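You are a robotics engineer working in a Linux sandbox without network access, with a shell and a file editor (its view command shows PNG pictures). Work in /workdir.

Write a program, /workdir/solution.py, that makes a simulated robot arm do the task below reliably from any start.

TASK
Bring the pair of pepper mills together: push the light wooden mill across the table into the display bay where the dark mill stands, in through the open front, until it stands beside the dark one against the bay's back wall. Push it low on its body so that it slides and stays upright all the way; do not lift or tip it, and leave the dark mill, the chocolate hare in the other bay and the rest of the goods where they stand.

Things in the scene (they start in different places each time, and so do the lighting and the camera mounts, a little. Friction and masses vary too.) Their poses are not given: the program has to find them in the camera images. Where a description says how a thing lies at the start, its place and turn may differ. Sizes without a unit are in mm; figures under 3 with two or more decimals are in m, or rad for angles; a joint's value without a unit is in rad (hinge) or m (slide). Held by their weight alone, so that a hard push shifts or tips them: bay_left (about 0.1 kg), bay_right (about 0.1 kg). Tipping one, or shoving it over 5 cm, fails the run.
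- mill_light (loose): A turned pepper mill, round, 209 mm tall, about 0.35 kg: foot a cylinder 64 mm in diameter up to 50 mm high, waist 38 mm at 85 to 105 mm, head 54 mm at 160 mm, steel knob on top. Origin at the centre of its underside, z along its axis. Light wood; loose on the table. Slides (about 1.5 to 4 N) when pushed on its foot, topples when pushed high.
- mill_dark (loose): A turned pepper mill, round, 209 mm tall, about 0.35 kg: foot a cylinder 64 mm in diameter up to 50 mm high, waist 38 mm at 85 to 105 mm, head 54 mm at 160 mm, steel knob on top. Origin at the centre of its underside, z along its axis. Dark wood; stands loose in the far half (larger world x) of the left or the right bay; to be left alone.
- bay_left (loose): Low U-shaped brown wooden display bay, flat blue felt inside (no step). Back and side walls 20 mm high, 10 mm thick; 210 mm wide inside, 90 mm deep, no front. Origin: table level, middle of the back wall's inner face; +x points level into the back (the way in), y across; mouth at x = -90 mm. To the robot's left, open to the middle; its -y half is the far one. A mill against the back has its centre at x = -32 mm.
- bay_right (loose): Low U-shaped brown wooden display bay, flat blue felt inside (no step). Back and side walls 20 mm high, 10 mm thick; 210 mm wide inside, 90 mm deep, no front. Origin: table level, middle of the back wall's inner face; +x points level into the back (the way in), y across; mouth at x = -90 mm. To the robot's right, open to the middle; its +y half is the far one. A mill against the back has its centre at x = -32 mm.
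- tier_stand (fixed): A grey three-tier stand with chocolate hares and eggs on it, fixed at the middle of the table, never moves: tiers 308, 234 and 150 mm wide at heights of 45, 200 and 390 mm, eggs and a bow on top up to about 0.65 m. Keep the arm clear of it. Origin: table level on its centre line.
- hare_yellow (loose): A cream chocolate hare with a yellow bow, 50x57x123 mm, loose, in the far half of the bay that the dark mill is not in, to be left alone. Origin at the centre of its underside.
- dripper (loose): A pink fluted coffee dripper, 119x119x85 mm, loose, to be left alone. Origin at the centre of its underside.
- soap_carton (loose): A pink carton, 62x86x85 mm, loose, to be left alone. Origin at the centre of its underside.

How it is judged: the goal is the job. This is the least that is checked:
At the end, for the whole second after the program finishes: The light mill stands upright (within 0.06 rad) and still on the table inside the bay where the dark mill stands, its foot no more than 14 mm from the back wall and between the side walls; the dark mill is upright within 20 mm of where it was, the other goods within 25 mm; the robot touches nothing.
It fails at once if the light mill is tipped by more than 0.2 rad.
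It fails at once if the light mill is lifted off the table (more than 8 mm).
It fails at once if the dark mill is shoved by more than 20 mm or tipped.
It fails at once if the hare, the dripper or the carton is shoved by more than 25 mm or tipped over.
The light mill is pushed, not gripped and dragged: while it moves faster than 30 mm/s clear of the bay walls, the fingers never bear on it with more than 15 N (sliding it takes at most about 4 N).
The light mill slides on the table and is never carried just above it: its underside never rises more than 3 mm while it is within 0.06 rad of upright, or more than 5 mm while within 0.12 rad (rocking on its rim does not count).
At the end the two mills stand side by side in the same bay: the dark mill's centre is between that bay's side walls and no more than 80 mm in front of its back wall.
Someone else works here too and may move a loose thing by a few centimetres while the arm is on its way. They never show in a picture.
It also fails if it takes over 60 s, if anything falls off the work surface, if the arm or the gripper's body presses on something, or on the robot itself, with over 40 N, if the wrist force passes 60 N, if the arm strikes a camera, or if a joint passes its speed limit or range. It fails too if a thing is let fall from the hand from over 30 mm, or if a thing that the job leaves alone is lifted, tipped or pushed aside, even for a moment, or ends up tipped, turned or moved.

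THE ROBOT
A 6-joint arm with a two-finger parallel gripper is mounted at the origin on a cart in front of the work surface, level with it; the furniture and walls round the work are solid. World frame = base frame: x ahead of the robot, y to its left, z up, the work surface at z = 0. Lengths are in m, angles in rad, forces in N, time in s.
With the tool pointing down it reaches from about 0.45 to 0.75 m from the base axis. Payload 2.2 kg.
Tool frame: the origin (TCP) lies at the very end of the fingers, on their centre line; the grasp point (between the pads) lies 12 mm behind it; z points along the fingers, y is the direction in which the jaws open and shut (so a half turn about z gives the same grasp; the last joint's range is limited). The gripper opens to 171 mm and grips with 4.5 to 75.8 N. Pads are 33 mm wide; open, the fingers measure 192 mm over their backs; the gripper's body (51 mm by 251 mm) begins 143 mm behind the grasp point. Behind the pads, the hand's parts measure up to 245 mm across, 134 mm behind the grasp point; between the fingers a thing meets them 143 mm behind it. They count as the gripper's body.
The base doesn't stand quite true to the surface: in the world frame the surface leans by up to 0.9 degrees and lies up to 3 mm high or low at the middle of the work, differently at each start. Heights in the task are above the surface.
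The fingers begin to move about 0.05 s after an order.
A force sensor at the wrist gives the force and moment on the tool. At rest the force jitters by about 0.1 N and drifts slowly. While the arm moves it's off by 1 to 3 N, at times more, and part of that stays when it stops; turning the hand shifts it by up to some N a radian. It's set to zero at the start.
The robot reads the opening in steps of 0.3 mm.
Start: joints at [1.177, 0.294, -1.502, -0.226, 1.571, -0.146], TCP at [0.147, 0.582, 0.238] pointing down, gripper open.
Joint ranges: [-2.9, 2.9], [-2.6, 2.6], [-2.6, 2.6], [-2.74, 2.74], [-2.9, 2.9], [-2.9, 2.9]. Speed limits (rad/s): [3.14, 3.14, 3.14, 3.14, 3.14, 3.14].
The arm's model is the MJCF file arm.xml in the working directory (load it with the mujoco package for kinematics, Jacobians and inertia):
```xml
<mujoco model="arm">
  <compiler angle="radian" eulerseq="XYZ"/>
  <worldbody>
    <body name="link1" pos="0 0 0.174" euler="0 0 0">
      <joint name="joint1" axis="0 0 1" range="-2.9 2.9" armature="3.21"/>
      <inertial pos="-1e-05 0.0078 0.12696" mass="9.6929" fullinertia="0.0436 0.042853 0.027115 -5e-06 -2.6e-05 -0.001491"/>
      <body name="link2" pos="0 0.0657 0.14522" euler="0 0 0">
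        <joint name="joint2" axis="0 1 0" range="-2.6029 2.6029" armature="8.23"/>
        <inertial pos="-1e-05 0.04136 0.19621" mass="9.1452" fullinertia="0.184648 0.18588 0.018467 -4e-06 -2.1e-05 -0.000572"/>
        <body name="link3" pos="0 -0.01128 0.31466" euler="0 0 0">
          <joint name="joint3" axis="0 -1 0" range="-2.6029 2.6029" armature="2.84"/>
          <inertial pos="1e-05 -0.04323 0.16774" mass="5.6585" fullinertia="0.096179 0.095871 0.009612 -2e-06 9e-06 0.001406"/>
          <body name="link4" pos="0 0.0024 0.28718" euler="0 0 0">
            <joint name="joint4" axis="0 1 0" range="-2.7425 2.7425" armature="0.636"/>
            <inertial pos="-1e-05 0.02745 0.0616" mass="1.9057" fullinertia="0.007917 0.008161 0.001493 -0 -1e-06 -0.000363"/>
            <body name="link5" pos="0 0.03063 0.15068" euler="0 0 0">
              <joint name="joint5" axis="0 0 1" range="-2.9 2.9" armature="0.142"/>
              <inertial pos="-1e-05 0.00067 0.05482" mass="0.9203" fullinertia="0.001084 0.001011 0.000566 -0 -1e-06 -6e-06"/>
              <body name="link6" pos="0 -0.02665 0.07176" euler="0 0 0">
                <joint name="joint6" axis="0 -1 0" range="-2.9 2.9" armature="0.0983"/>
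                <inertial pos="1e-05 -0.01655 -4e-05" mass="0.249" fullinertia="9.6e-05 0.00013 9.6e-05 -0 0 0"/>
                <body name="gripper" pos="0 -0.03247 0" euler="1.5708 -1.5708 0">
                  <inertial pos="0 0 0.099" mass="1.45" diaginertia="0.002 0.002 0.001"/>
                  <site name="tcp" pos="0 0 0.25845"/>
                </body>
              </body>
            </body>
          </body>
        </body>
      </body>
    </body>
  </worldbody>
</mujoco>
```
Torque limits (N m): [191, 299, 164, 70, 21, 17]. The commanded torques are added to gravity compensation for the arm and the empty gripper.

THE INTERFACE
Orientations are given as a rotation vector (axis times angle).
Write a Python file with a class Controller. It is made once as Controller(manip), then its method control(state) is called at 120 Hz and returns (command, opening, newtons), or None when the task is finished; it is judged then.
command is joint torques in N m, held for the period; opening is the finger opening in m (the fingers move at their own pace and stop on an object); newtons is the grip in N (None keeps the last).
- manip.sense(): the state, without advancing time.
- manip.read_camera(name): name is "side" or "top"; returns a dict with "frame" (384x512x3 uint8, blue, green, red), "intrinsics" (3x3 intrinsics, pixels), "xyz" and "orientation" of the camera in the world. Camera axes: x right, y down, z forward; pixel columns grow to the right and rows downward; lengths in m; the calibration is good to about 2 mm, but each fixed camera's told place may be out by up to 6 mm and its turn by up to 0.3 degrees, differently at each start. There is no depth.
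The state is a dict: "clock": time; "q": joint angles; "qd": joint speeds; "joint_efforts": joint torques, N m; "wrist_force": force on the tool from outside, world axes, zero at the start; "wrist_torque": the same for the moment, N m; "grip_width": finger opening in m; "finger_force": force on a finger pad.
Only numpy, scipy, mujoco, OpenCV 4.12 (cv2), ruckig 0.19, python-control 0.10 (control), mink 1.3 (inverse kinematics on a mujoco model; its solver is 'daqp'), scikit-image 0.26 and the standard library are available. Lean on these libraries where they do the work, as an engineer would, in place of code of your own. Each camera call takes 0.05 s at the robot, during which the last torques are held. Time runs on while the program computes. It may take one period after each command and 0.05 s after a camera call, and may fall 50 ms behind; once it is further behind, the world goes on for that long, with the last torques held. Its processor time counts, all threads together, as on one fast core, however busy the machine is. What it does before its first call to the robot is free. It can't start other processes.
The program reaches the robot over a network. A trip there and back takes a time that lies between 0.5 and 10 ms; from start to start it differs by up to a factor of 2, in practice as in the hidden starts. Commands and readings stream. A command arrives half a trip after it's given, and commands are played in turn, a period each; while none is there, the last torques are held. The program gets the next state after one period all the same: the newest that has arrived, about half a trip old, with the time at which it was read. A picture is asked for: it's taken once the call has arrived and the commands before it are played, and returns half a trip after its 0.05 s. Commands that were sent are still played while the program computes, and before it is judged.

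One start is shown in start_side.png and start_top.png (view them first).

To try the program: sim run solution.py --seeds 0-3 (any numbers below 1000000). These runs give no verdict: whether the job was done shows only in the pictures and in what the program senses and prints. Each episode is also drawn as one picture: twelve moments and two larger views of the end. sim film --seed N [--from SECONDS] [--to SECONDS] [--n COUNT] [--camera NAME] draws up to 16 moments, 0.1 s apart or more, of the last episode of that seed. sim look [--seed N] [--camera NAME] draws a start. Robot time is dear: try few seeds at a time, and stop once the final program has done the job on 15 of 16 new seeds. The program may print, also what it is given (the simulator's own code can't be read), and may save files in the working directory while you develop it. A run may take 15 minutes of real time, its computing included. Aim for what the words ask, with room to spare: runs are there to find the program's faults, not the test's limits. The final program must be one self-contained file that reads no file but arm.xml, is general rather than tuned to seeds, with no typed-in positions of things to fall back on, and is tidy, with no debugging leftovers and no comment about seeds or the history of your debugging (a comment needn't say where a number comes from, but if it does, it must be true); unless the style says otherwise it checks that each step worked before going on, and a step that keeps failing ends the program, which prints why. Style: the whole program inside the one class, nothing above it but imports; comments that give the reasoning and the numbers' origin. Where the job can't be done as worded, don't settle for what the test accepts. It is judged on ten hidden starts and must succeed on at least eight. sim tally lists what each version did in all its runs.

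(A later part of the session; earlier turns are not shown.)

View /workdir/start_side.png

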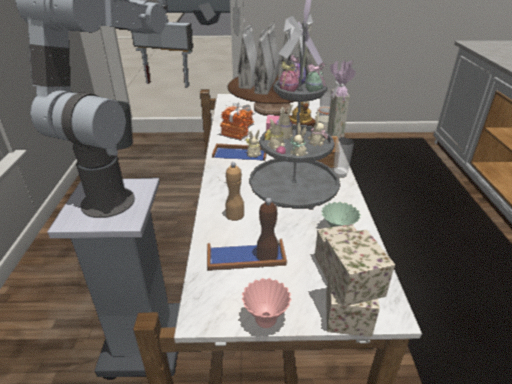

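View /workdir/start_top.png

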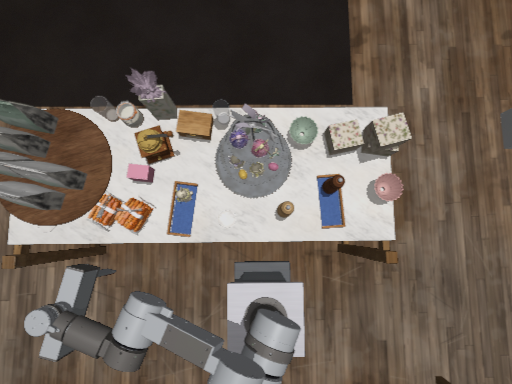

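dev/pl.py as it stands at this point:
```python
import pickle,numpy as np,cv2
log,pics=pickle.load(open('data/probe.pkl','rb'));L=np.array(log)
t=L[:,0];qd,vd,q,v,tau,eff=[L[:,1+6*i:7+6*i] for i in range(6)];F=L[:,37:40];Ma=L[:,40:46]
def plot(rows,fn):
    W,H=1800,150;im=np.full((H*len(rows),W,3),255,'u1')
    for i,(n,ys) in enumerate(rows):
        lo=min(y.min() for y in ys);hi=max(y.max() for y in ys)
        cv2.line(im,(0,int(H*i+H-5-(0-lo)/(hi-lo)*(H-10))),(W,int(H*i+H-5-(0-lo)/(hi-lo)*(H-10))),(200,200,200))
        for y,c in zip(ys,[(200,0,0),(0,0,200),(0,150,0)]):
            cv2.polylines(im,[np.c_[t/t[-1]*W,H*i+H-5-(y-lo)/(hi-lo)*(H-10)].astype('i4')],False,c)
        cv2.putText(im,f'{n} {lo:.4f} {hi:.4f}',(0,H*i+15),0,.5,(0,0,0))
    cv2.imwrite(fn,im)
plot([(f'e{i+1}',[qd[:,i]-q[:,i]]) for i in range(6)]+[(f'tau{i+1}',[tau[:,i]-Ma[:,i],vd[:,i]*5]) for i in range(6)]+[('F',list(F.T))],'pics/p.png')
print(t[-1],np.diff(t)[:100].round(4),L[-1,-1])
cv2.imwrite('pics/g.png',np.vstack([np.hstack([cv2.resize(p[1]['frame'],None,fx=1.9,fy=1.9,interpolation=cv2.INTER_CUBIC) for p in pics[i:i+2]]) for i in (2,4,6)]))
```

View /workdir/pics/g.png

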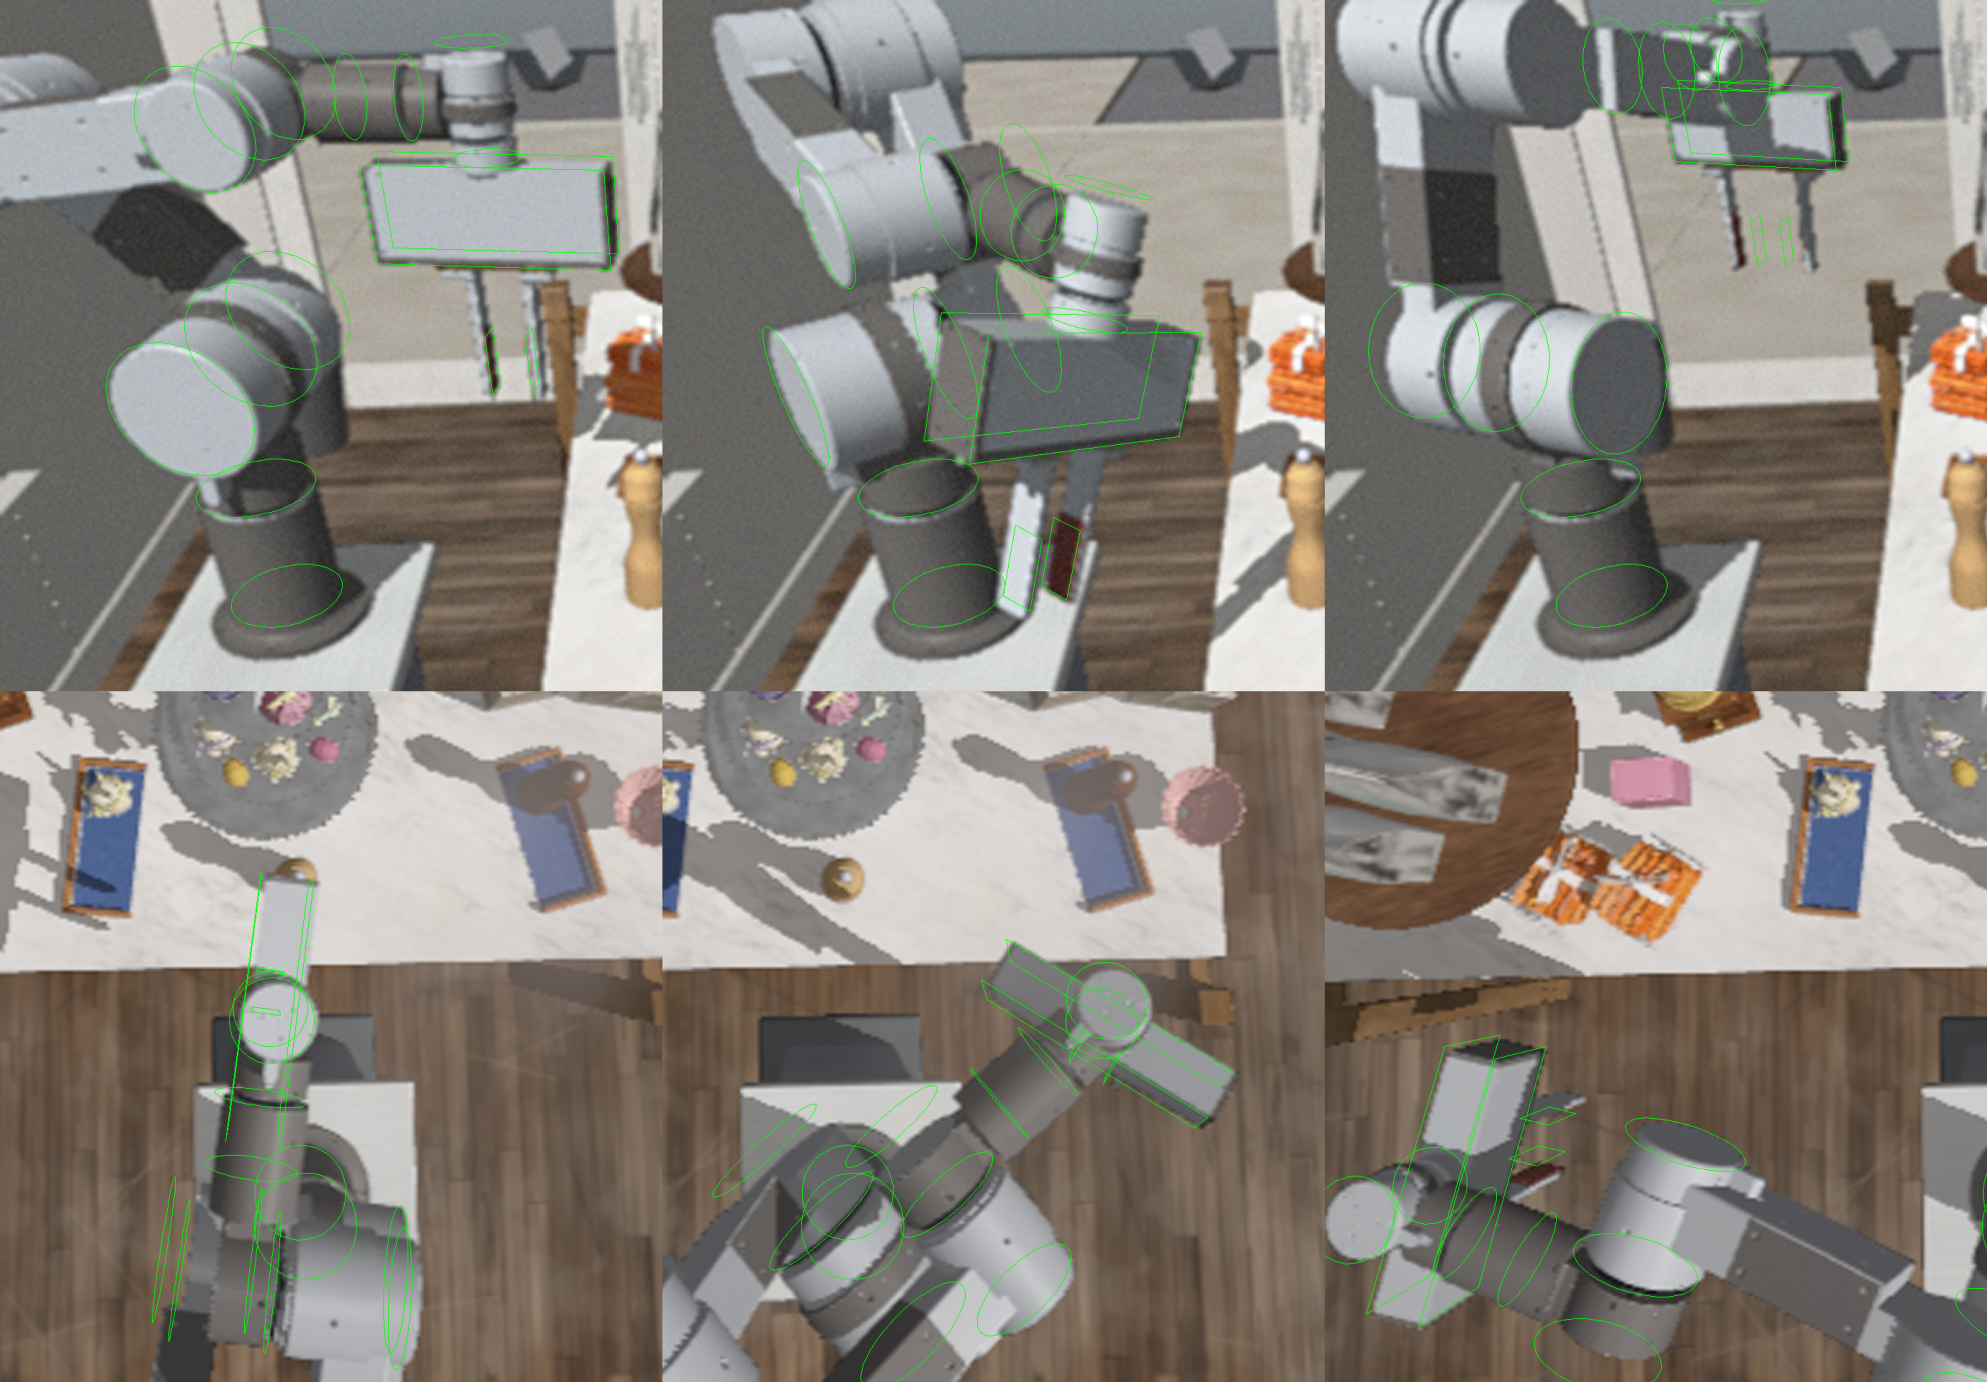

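```bash
cd /workdir; cat > dev/stand.py <<'E'
import pickle,glob,cv2,numpy as np
from scipy.spatial.transform import Rotation as R
from scipy.ndimage import map_coordinates as mc
from scipy.optimize import minimize
fs=sorted(glob.glob('data/g*.pkl'))
def proj(c,P):
    p=(P-c['xyz'])@R.from_rotvec(c['orientation']).as_matrix()@c['intrinsics'].T
    return p[...,:2]/p[...,2:]
t=np.linspace(1.5,4.8,80)
def ring(x,y,r,z,t=t): return np.c_[x+r*np.cos(t),y+r*np.sin(t),0*t+z]
o=[];res=[]
for f in fs:
    d=pickle.load(open(f,'rb'));c=d['top'];g=c['frame'].mean(2)
    s=lambda P:mc(g,proj(c,P)[:,::-1].T,order=1)
    r=minimize(lambda p:-np.clip(s(ring(p[0],p[1],p[2]+.003,.045))-s(ring(p[0],p[1],p[2]-.003,.045)),-60,60).mean(),[.665,.05,.161],method='Nelder-Mead',options=dict(initial_simplex=np.array([.665,.05,.161])+.005*np.vstack([np.zeros(3),np.eye(3)]),xatol=1e-5))
    print(r.x.round(4),r.fun.round());res.append(r.x)
res=np.array(res);print(res.mean(0),res.std(0));x,y,_=res.mean(0)
S=6
for f in fs[:3]:
  d=pickle.load(open(f,'rb'));row=[]
  for n,(x0,y0) in(('side',(235,60)),('top',(195,90))):
    c=d[n];im=cv2.resize(c['frame'],None,fx=S,fy=S,interpolation=cv2.INTER_CUBIC)
    for r,z in((.154,.045),(.117,.2),(.075,.39)):
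        cv2.polylines(im,[((proj(c,ring(x,y,r,z,np.linspace(0,6.283,60)))+.5)*S).astype('i4')],True,(0,255,0))
    row.append(im[y0*S:(y0+155)*S,x0*S:(x0+115)*S])
  o.append(np.vstack(row))
cv2.imwrite('pics/g.png',np.hstack(o))
E
python dev/stand.py
```

View /workdir/pics/g.png

```text
[0.6627 0.0528 0.1626] -56.0
[0.6717 0.0458 0.1633] -47.0
[0.6715 0.0445 0.1633] -51.0
[0.6671 0.04   0.1636] -55.0
[0.6634 0.0461 0.1635] -57.0
[0.6665 0.0444 0.1629] -57.0
[0.6693 0.0431 0.1633] -56.0
[0.6692 0.0454 0.1629] -58.0
[0.6669 0.0479 0.1626] -52.0
[0.6689 0.0426 0.1641] -57.0
[0.6595 0.0447 0.1635] -52.0
[0.6765 0.0471 0.1638] -53.0
[0.6672 0.0484 0.1628] -58.0
[0.6727 0.0465 0.164 ] -53.0
[0.6663 0.0525 0.164 ] -55.0
[0.6664 0.0489 0.1632] -55.0
[0.66786446 0.04628799 0.1633365 ] [0.00400339 0.00324438 0.00047647]
```

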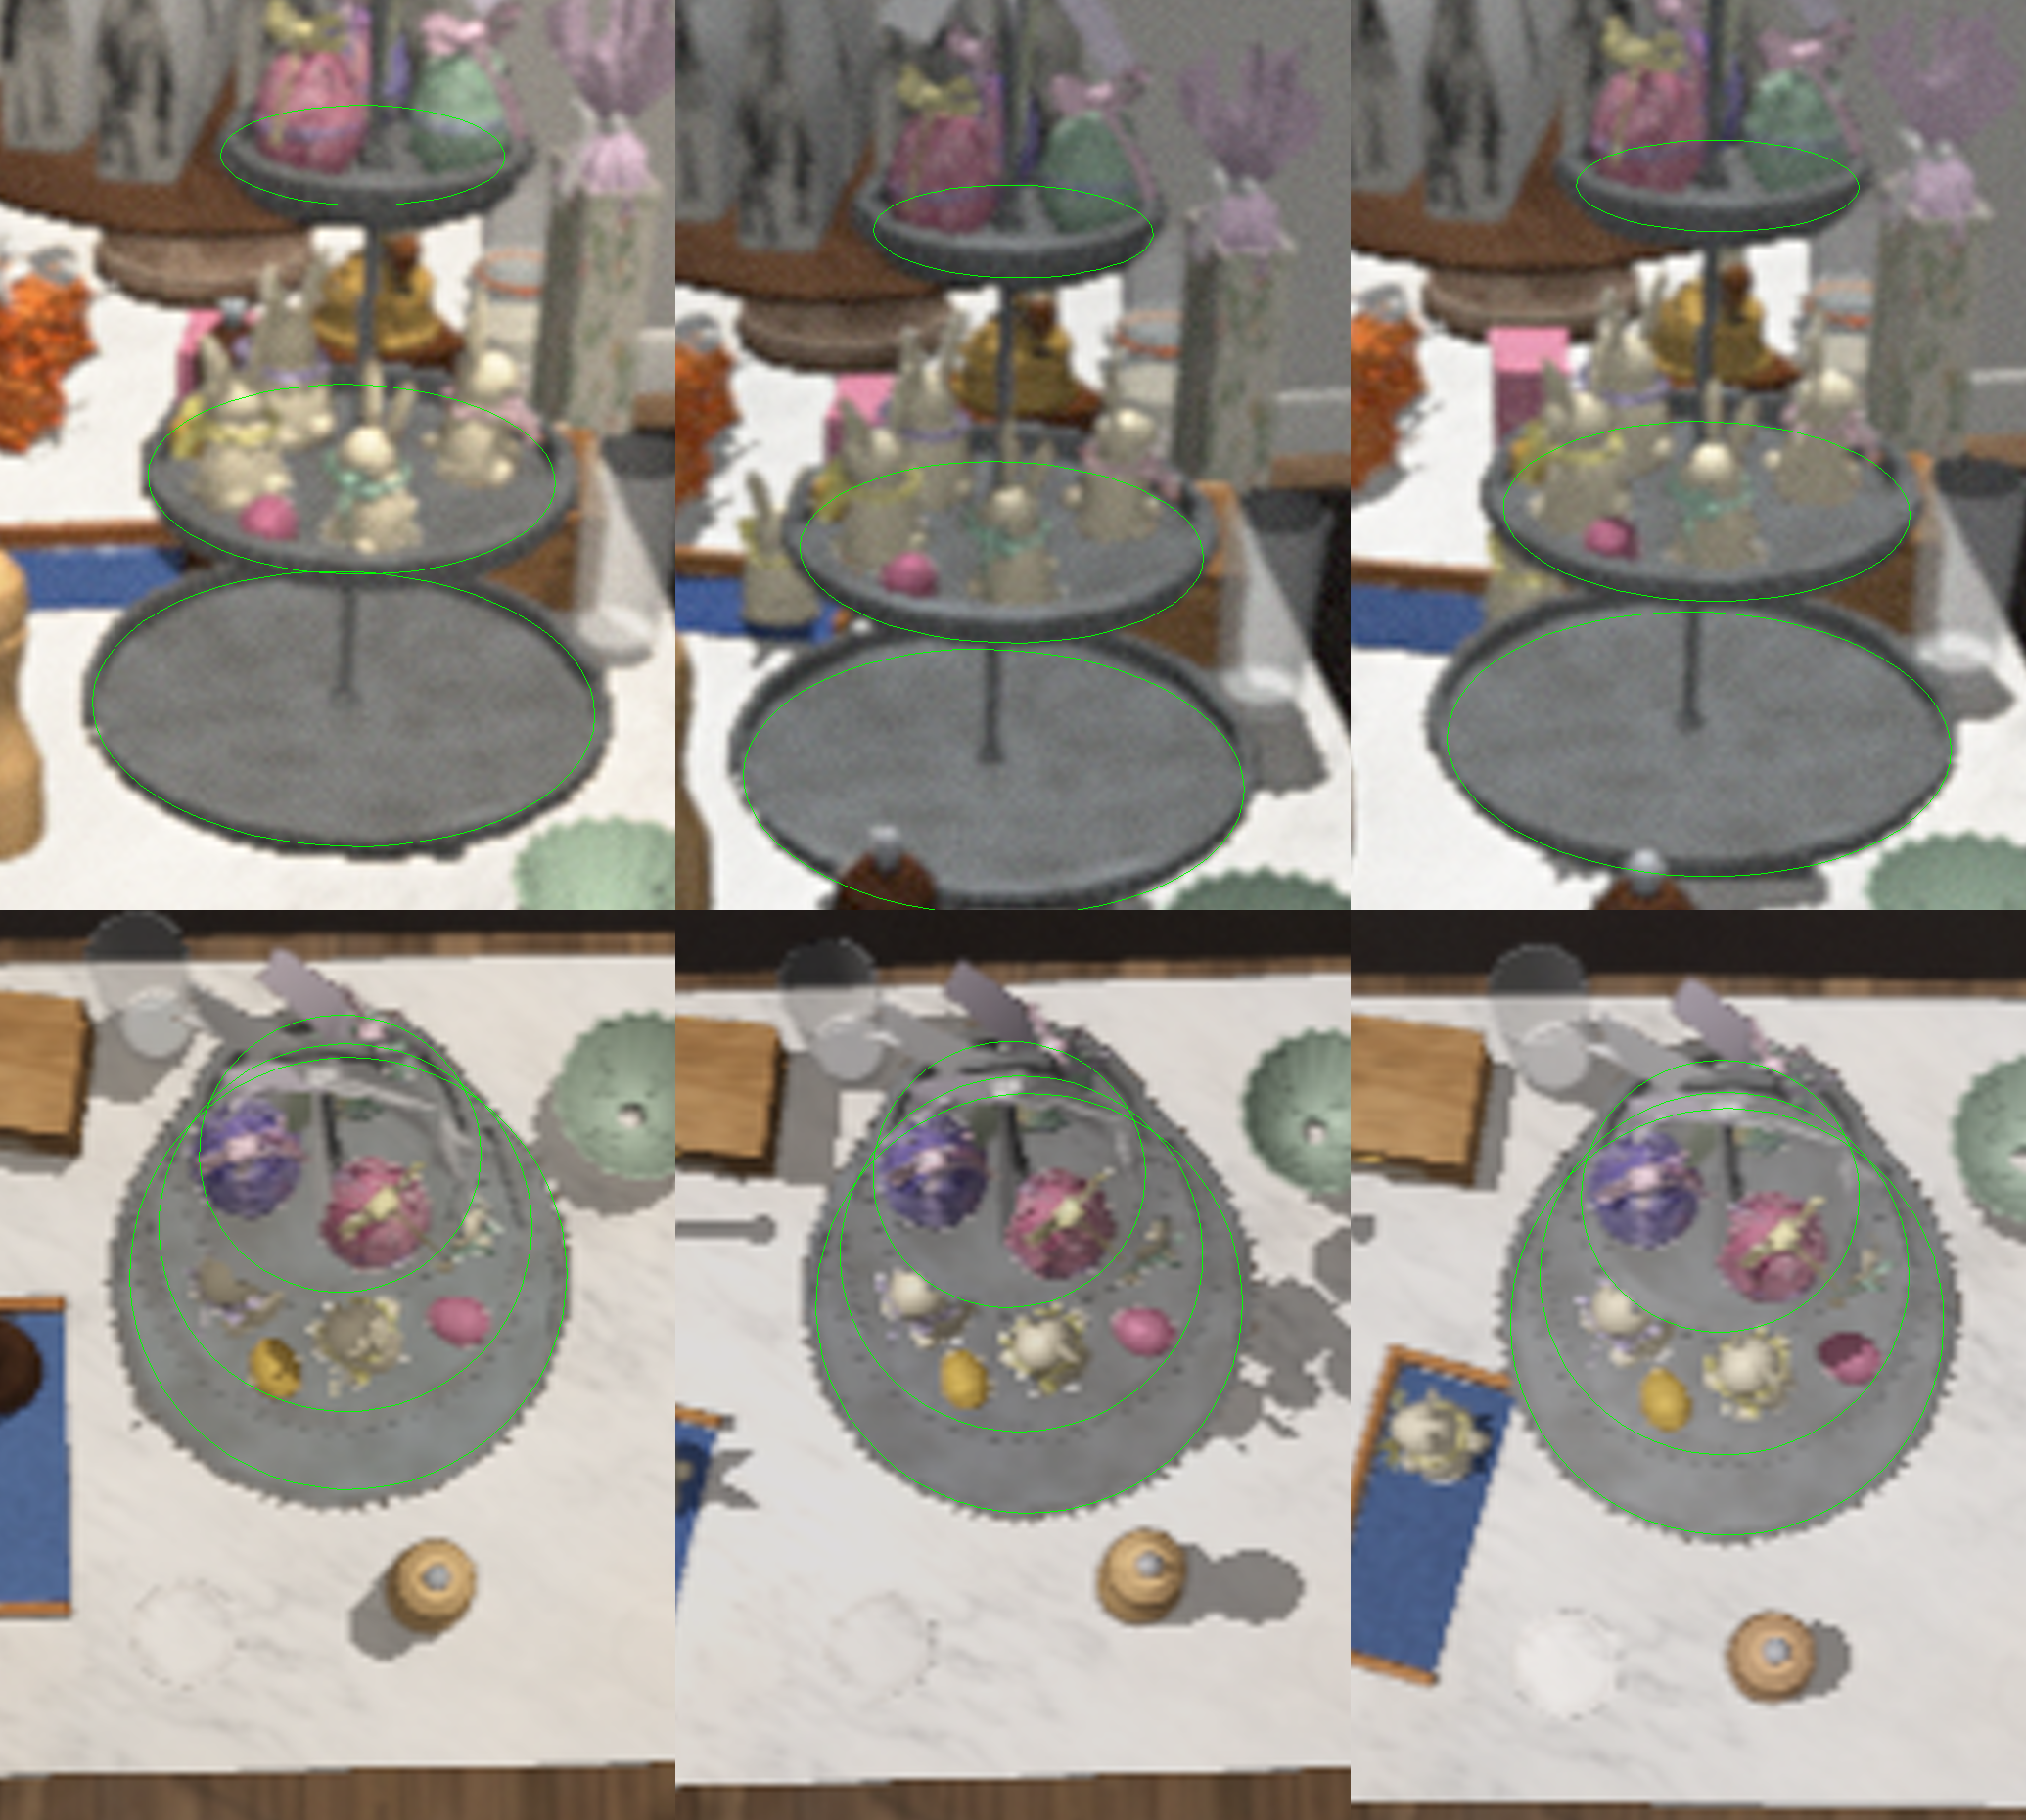

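```bash
cd /workdir; cat > dev/vis.py <<'E'
import cv2, numpy as np
from scipy.spatial.transform import Rotation
class V:
    FOOT_R=0.032
    MILL_PROFILE = ((0.002, 0.032), (0.025,0.032), (0.05, 0.032), (0.095, 0.019), (0.135,0.024), (0.16, 0.027), (0.18, 0.023))
    KNOB=(0.203,0.008)
    EDGE=0.003
    def set_picture(self, shot):
        self.eye = np.asarray(shot["xyz"], float)
        self.lens = np.asarray(shot["intrinsics"]) @ Rotation.from_rotvec(shot["orientation"]).as_matrix().T
        frame = shot["frame"].astype(np.float32)
        grey = frame.mean(axis=2)
        white = np.median(frame[grey > np.percentile(grey, 92)], axis=0)
        blue, green, red = cv2.split(frame * (200 / white).astype(np.float32))
        self.maps = dict(grey=(red + green + blue) / 3, warm=red - blue, red=red - green, yellow=green-blue)
    def sample(self, name, points):
        pixel = ((points - self.eye) @ self.lens.T).astype(np.float32)
        pixel = pixel[..., :2] / pixel[..., 2:]
        return cv2.remap(self.maps[name], pixel, None, cv2.INTER_CUBIC, borderMode=cv2.BORDER_REPLICATE)
    @staticmethod
    def place(poses, points):
        poses=np.atleast_2d(poses)
        c, s = np.cos(poses[:, 2:]), np.sin(poses[:, 2:])
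        x, y, z = np.asarray(points).T
        return np.stack([poses[:, :1] + c * x - s * y, poses[:, 1:2] + s * x + c * y, 0 * c + z], axis=-1)
    def contrast(self, name, outline, poses):
        points, normals = outline
        shift = np.c_[self.EDGE * normals, np.zeros(len(points))]
        step = self.sample(name, self.place(poses, points - shift)) - self.sample(name, self.place(poses, points + shift))
        return (60*np.tanh(step / 60)).mean(axis=1)
    @staticmethod
    def grid(centre, span, step):
        axes = [c + d * np.arange(-round(s / d), round(s / d) + 1) for c, s, d in zip(centre, span, step)]
        return np.stack(np.meshgrid(*axes), axis=-1).reshape(-1, 3)
    def fit(self, name, outline, pose, span):
        step = np.array([0.005, 0.005, 0.06])
        span = np.array(span, float)
        for _ in range(5):
            poses = self.grid(pose, span, step)
            model=outline(pose)
            scores = []
            for i in range(0,len(poses),300):
                scores.append(self.contrast(name, model, poses[i:i+300]))
                yield
            scores=np.concatenate(scores)
            pose = poses[scores.argmax()]
            span, step = step * (span > 0), step / 2
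        return pose, scores.max()
    @staticmethod
    def circle(radius, height, start=0.0, stop=2 * np.pi, count=32):
        angle = np.linspace(start, stop, count, endpoint=False)
        normals = np.c_[np.cos(angle), np.sin(angle)]
        return np.c_[radius * normals, np.full(count, height)], normals
    def mill_outline(self, pose):
        points, normals = map(np.vstack, zip(*(self.circle(r, z) for z, r in self.MILL_PROFILE)))
        eye = self.eye - [pose[0], pose[1], 0]
        keep = np.ones(len(points), bool)
        for z, r in self.MILL_PROFILE:
            seen = eye + (points - eye) * ((z - eye[2]) / (points[:, 2:] - eye[2]))
            keep &= np.hypot(seen[:, 0], seen[:, 1]) > r - 0.0003
        knob, outward = self.circle(self.KNOB[1], self.KNOB[0], count=12)
        return np.vstack([points[keep], knob]), np.vstack([normals[keep], -outward])
    def bay_outline(self, pose):
        eye = self.eye[:2] - pose[:2]
        c,s=np.cos(pose[2]),np.sin(pose[2])
        eye=np.array([c*eye[0]+s*eye[1],-s*eye[0]+c*eye[1]])
        edges = [((0.010, -0.11), (0.010, 0.11), (1, 0),0.02), ((0, -0.10), (0, 0.10), (-1, 0),0.02),((-0.09,-0.1),(-0.09,0.1),(1,0),0.0)]
        for y in (-1, 1):
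            edges += [((-0.085, 0.115 * y), (0.005, 0.115 * y), (0, y),0.02), ((-0.085, 0.105 * y), (-0.005, 0.105 * y), (0, -y),0.02)]
        points, normals = [], []
        for a, b, normal, z in edges:
            line = np.linspace(a, b, round(np.hypot(*np.subtract(a, b)) / 0.008))
            facing = np.dot(eye - a, normal) > 0
            points.append(np.c_[line, np.full(len(line), 0.0 if facing else z)])
            normals.append(np.tile(normal, (len(line), 1)))
        return np.vstack(points), np.vstack(normals)
    def survey(self):
        out={}
        cells = self.grid((0.55, 0, 0), (0.3, 0.6, 0), (0.005, 0.005, 1)).reshape(241, 121, 3)
        blue = cv2.blur(-np.minimum(self.sample("warm", cells),0), (41, 17))
        bays=[];darks=[]
        for side in (1,-1):
            x,y,_ = cells.reshape(-1,3)[np.where(cells[...,1]*side>0, blue, 0).argmax()]
            pose,score = yield from self.fit("warm", self.bay_outline, (x+0.02,y+side*0.045,side*np.pi/2), (0.05,0.025,0.48))
            bays.append(pose); out['bay',side]=(pose,score)
            guess = self.place(pose, [(-0.04, -side*0.055, 0)])[0,0]
            p,score = yield from self.fit("red", self.mill_outline, guess, (0.035,0.035,0))
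            P=self.place(p,np.vstack([self.circle(0.015,z)[0] for z in (0.05,0.16)]))
            hue=(self.sample("red",P)-self.sample("yellow",P)).mean()
            out['dark',side]=(p,score,hue)
        mid=(bays[0]+bays[1])/2
        rim=self.circle(0.163,0.045,1.6,4.7,64)
        rim=(rim[0],-rim[1])
        out['stand']= yield from self.fit("grey", lambda p: rim, (mid[0]+0.15,mid[1],0),(0.12,0.12,0))
        st=out['stand'][0]
        line=(np.c_[np.zeros(40),np.linspace(-.25,.25,40),np.zeros(40)],np.tile((-1,0),(40,1)))
        out['edge']= yield from self.fit("grey", lambda p: line, (st[0]-0.35,0,0),(0.12,0,0.06))
        e=out['edge'][0]
        poses=self.grid(((e[0]+st[0])/2,mid[1],0),((st[0]-e[0])/2-0.03,(bays[0][1]-bays[1][1])/2-0.11,0),(0.006,0.006,1))
        poses=poses[np.hypot(*(poses-st)[:,:2].T)>0.18]
        g=poses[self.contrast("warm",self.circle(0.031,0.08,count=16),poses).argmax()]
        out['mill']= yield from self.fit("warm", self.mill_outline, g,(0.015,0.015,0))
        return out
def run(g):
    try:
        while True: next(g)
    except StopIteration as e: return e.value
if __name__=='__main__':
    import pickle,glob,time
    np.set_printoptions(precision=4,suppress=True,linewidth=200)
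    shots=[pickle.load(open(f,'rb'))['top'] for f in sorted(glob.glob('data/g*.pkl'))]+[pickle.load(open('data/probe.pkl','rb'))[1][k][1] for k in(1,7)]
    ims=[];scenes=[]
    for c in shots:
        v=V();t=time.process_time();v.set_picture(c);o=run(v.survey());t=time.process_time()-t
        side=1 if o['dark',1][2]>o['dark',-1][2] else -1
        b=o['bay',side][0];dk=o['dark',side][0];cs,sn=np.cos(b[2]),np.sin(b[2]);r=dk-b
        print(f'{t:.2f}',side,'mill',o['mill'][0][:2],'bay',b,'dark',np.array([cs*r[0]+sn*r[1],-sn*r[0]+cs*r[1]]),'edge',o['edge'][0][[0,2]],o['stand'][0][:2],'sc',np.round([o[k][1] for k in o]),np.round([o['dark',s][2] for s in(side,-side)]))
        scenes.append(dict(side=side,mill=o['mill'][0],bay=b,other=o['bay',-side][0],dark=dk,hare=o['dark',-side][0],stand=o['stand'][0],edge=o['edge'][0]))
        S=5;im=cv2.resize(c['frame'],None,fx=S,fy=S,interpolation=cv2.INTER_CUBIC)
        for p,f in((o['mill'][0],v.mill_outline),(dk,v.mill_outline),(o['bay',1][0],v.bay_outline),(o['bay',-1][0],v.bay_outline)):
            P=(v.place(p,f(p)[0])[0]-v.eye)@v.lens.T
            for u in (P[:,:2]/P[:,2:]+.5)*S-.5: cv2.circle(im,tuple(np.round(u).astype(int)),1,(0,255,0),-1)
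        ims.append(im[160*S:245*S,160*S:360*S])
    pickle.dump(scenes,open('data/scenes.pkl','wb'))
    cv2.imwrite('pics/g.png',np.vstack([np.hstack(ims[i:i+2]) for i in (0,6,10,16)]))
E
OMP_NUM_THREADS=1 python dev/vis.py
```

View /workdir/pics/g.png

```text
0.55 1 mill [ 0.4451 -0.0069] bay [0.5438 0.3403 1.597 ] dark [-0.044  -0.0633] edge [0.3172 0.    ] [0.6634 0.0531] sc [40. 18. 41.  9. 46. 58. 37.] [8. 4.]
0.54 -1 mill [ 0.4637 -0.0284] bay [ 0.5159 -0.2997 -1.6008] dark [-0.0439  0.0611] edge [0.3258 0.    ] [0.6723 0.047 ] sc [44.  8. 39. 19. 40. 58. 36.] [11.  6.]
0.55 -1 mill [0.4283 0.0143] bay [ 0.545  -0.3634 -1.3945] dark [-0.0405  0.056 ] edge [ 0.3242 -0.0075] [0.6714 0.0452] sc [44. 10. 38. 22. 42. 57. 38.] [ 9. -2.]
0.60 -1 mill [0.4306 0.0567] bay [ 0.4809 -0.4109 -1.5633] dark [-0.0443  0.0594] edge [0.3211 0.    ] [0.6664 0.0402] sc [44. 13. 37. 20. 44. 57. 34.] [11. -6.]
0.40 1 mill [ 0.4417 -0.0836] bay [0.5416 0.3238 1.327 ] dark [-0.0412 -0.0592] edge [ 0.3155 -0.0037] [0.6627 0.0459] sc [42. 24. 43.  6. 47. 58. 37.] [13. -4.]
0.30 -1 mill [0.4292 0.0633] bay [ 0.4578 -0.3281 -1.6008] dark [-0.0431  0.0637] edge [0.3203 0.    ] [0.6663 0.0441] sc [46. 10. 39. 18. 46. 58. 34.] [10.  5.]
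0.39 -1 mill [0.4183 0.1002] bay [ 0.5212 -0.2969 -1.5033] dark [-0.046   0.0642] edge [0.3216 0.0037] [0.6691 0.0431] sc [44.  7. 39. 13. 45. 56. 31.] [ 9. -1.]
0.46 1 mill [0.4512 0.0192] bay [0.4906 0.3644 1.3795] dark [-0.0435 -0.0585] edge [0.3238 0.0037] [0.6691 0.0458] sc [41. 25. 44. 11. 48. 58. 34.] [11.  1.]
0.52 1 mill [ 0.4313 -0.0374] bay [0.5094 0.3362 1.3495] dark [-0.0447 -0.0567] edge [ 0.3211 -0.0037] [0.668 0.048] sc [39. 15. 40.  9. 42. 56. 33.] [12.  2.]
0.54 -1 mill [0.4228 0.0093] bay [ 0.5531 -0.4219 -1.492 ] dark [-0.0454  0.0579] edge [ 0.3197 -0.0037] [0.6669 0.0428] sc [48. 18. 40. 24. 47. 58. 38.] [13. -6.]
0.54 1 mill [0.4231 0.0732] bay [0.4722 0.3122 1.3195] dark [-0.04   -0.0576] edge [0.3134 0.    ] [0.6591 0.0445] sc [39. 24. 41.  5. 43. 55. 37.] [8. 1.]
0.55 1 mill [0.4454 0.035 ] bay [0.5178 0.3944 1.3608] dark [-0.0432 -0.0611] edge [ 0.328  -0.0037] [0.6752 0.0473] sc [39. 23. 45.  8. 44. 57. 36.] [11. -9.]
0.52 1 mill [ 0.481  -0.0684] bay [0.5222 0.3344 1.3645] dark [-0.0415 -0.054 ] edge [ 0.3217 -0.0037] [0.6673 0.0487] sc [40. 21. 44.  8. 48. 58. 31.] [  6. -14.]
0.52 1 mill [ 0.4609 -0.0272] bay [0.5444 0.3256 1.4695] dark [-0.0413 -0.0576] edge [0.3252 0.    ] [0.6717 0.0467] sc [36. 16. 40.  6. 43. 56. 33.] [ 10. -12.]
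0.46 1 mill [0.4194 0.1127] bay [0.4681 0.3153 1.5745] dark [-0.0425 -0.0584] edge [0.3191 0.0037] [0.665  0.0525] sc [38. 20. 42.  7. 45. 58. 37.] [ 9. -5.]
0.53 1 mill [0.4165 0.0645] bay [0.5475 0.3916 1.3195] dark [-0.0453 -0.0557] edge [0.3205 0.    ] [0.6667 0.0489] sc [39. 18. 40.  8. 45. 56. 27.] [12. -6.]
0.49 -1 mill [0.4417 0.0007] bay [ 0.5225 -0.4259 -1.3083] dark [-0.0446  0.0572] edge [0.3188 0.0037] [0.665  0.0386] sc [44. 12. 25. 10. 43. 56. 34.] [ 5. -7.]
0.28 -1 mill [0.4418 0.0006] bay [ 0.5225 -0.4259 -1.3083] dark [-0.045  0.057] edge [0.3191 0.0037] [0.665  0.0384] sc [39. 12. 24. 10. 43. 51. 34.] [ 5. -7.]
```

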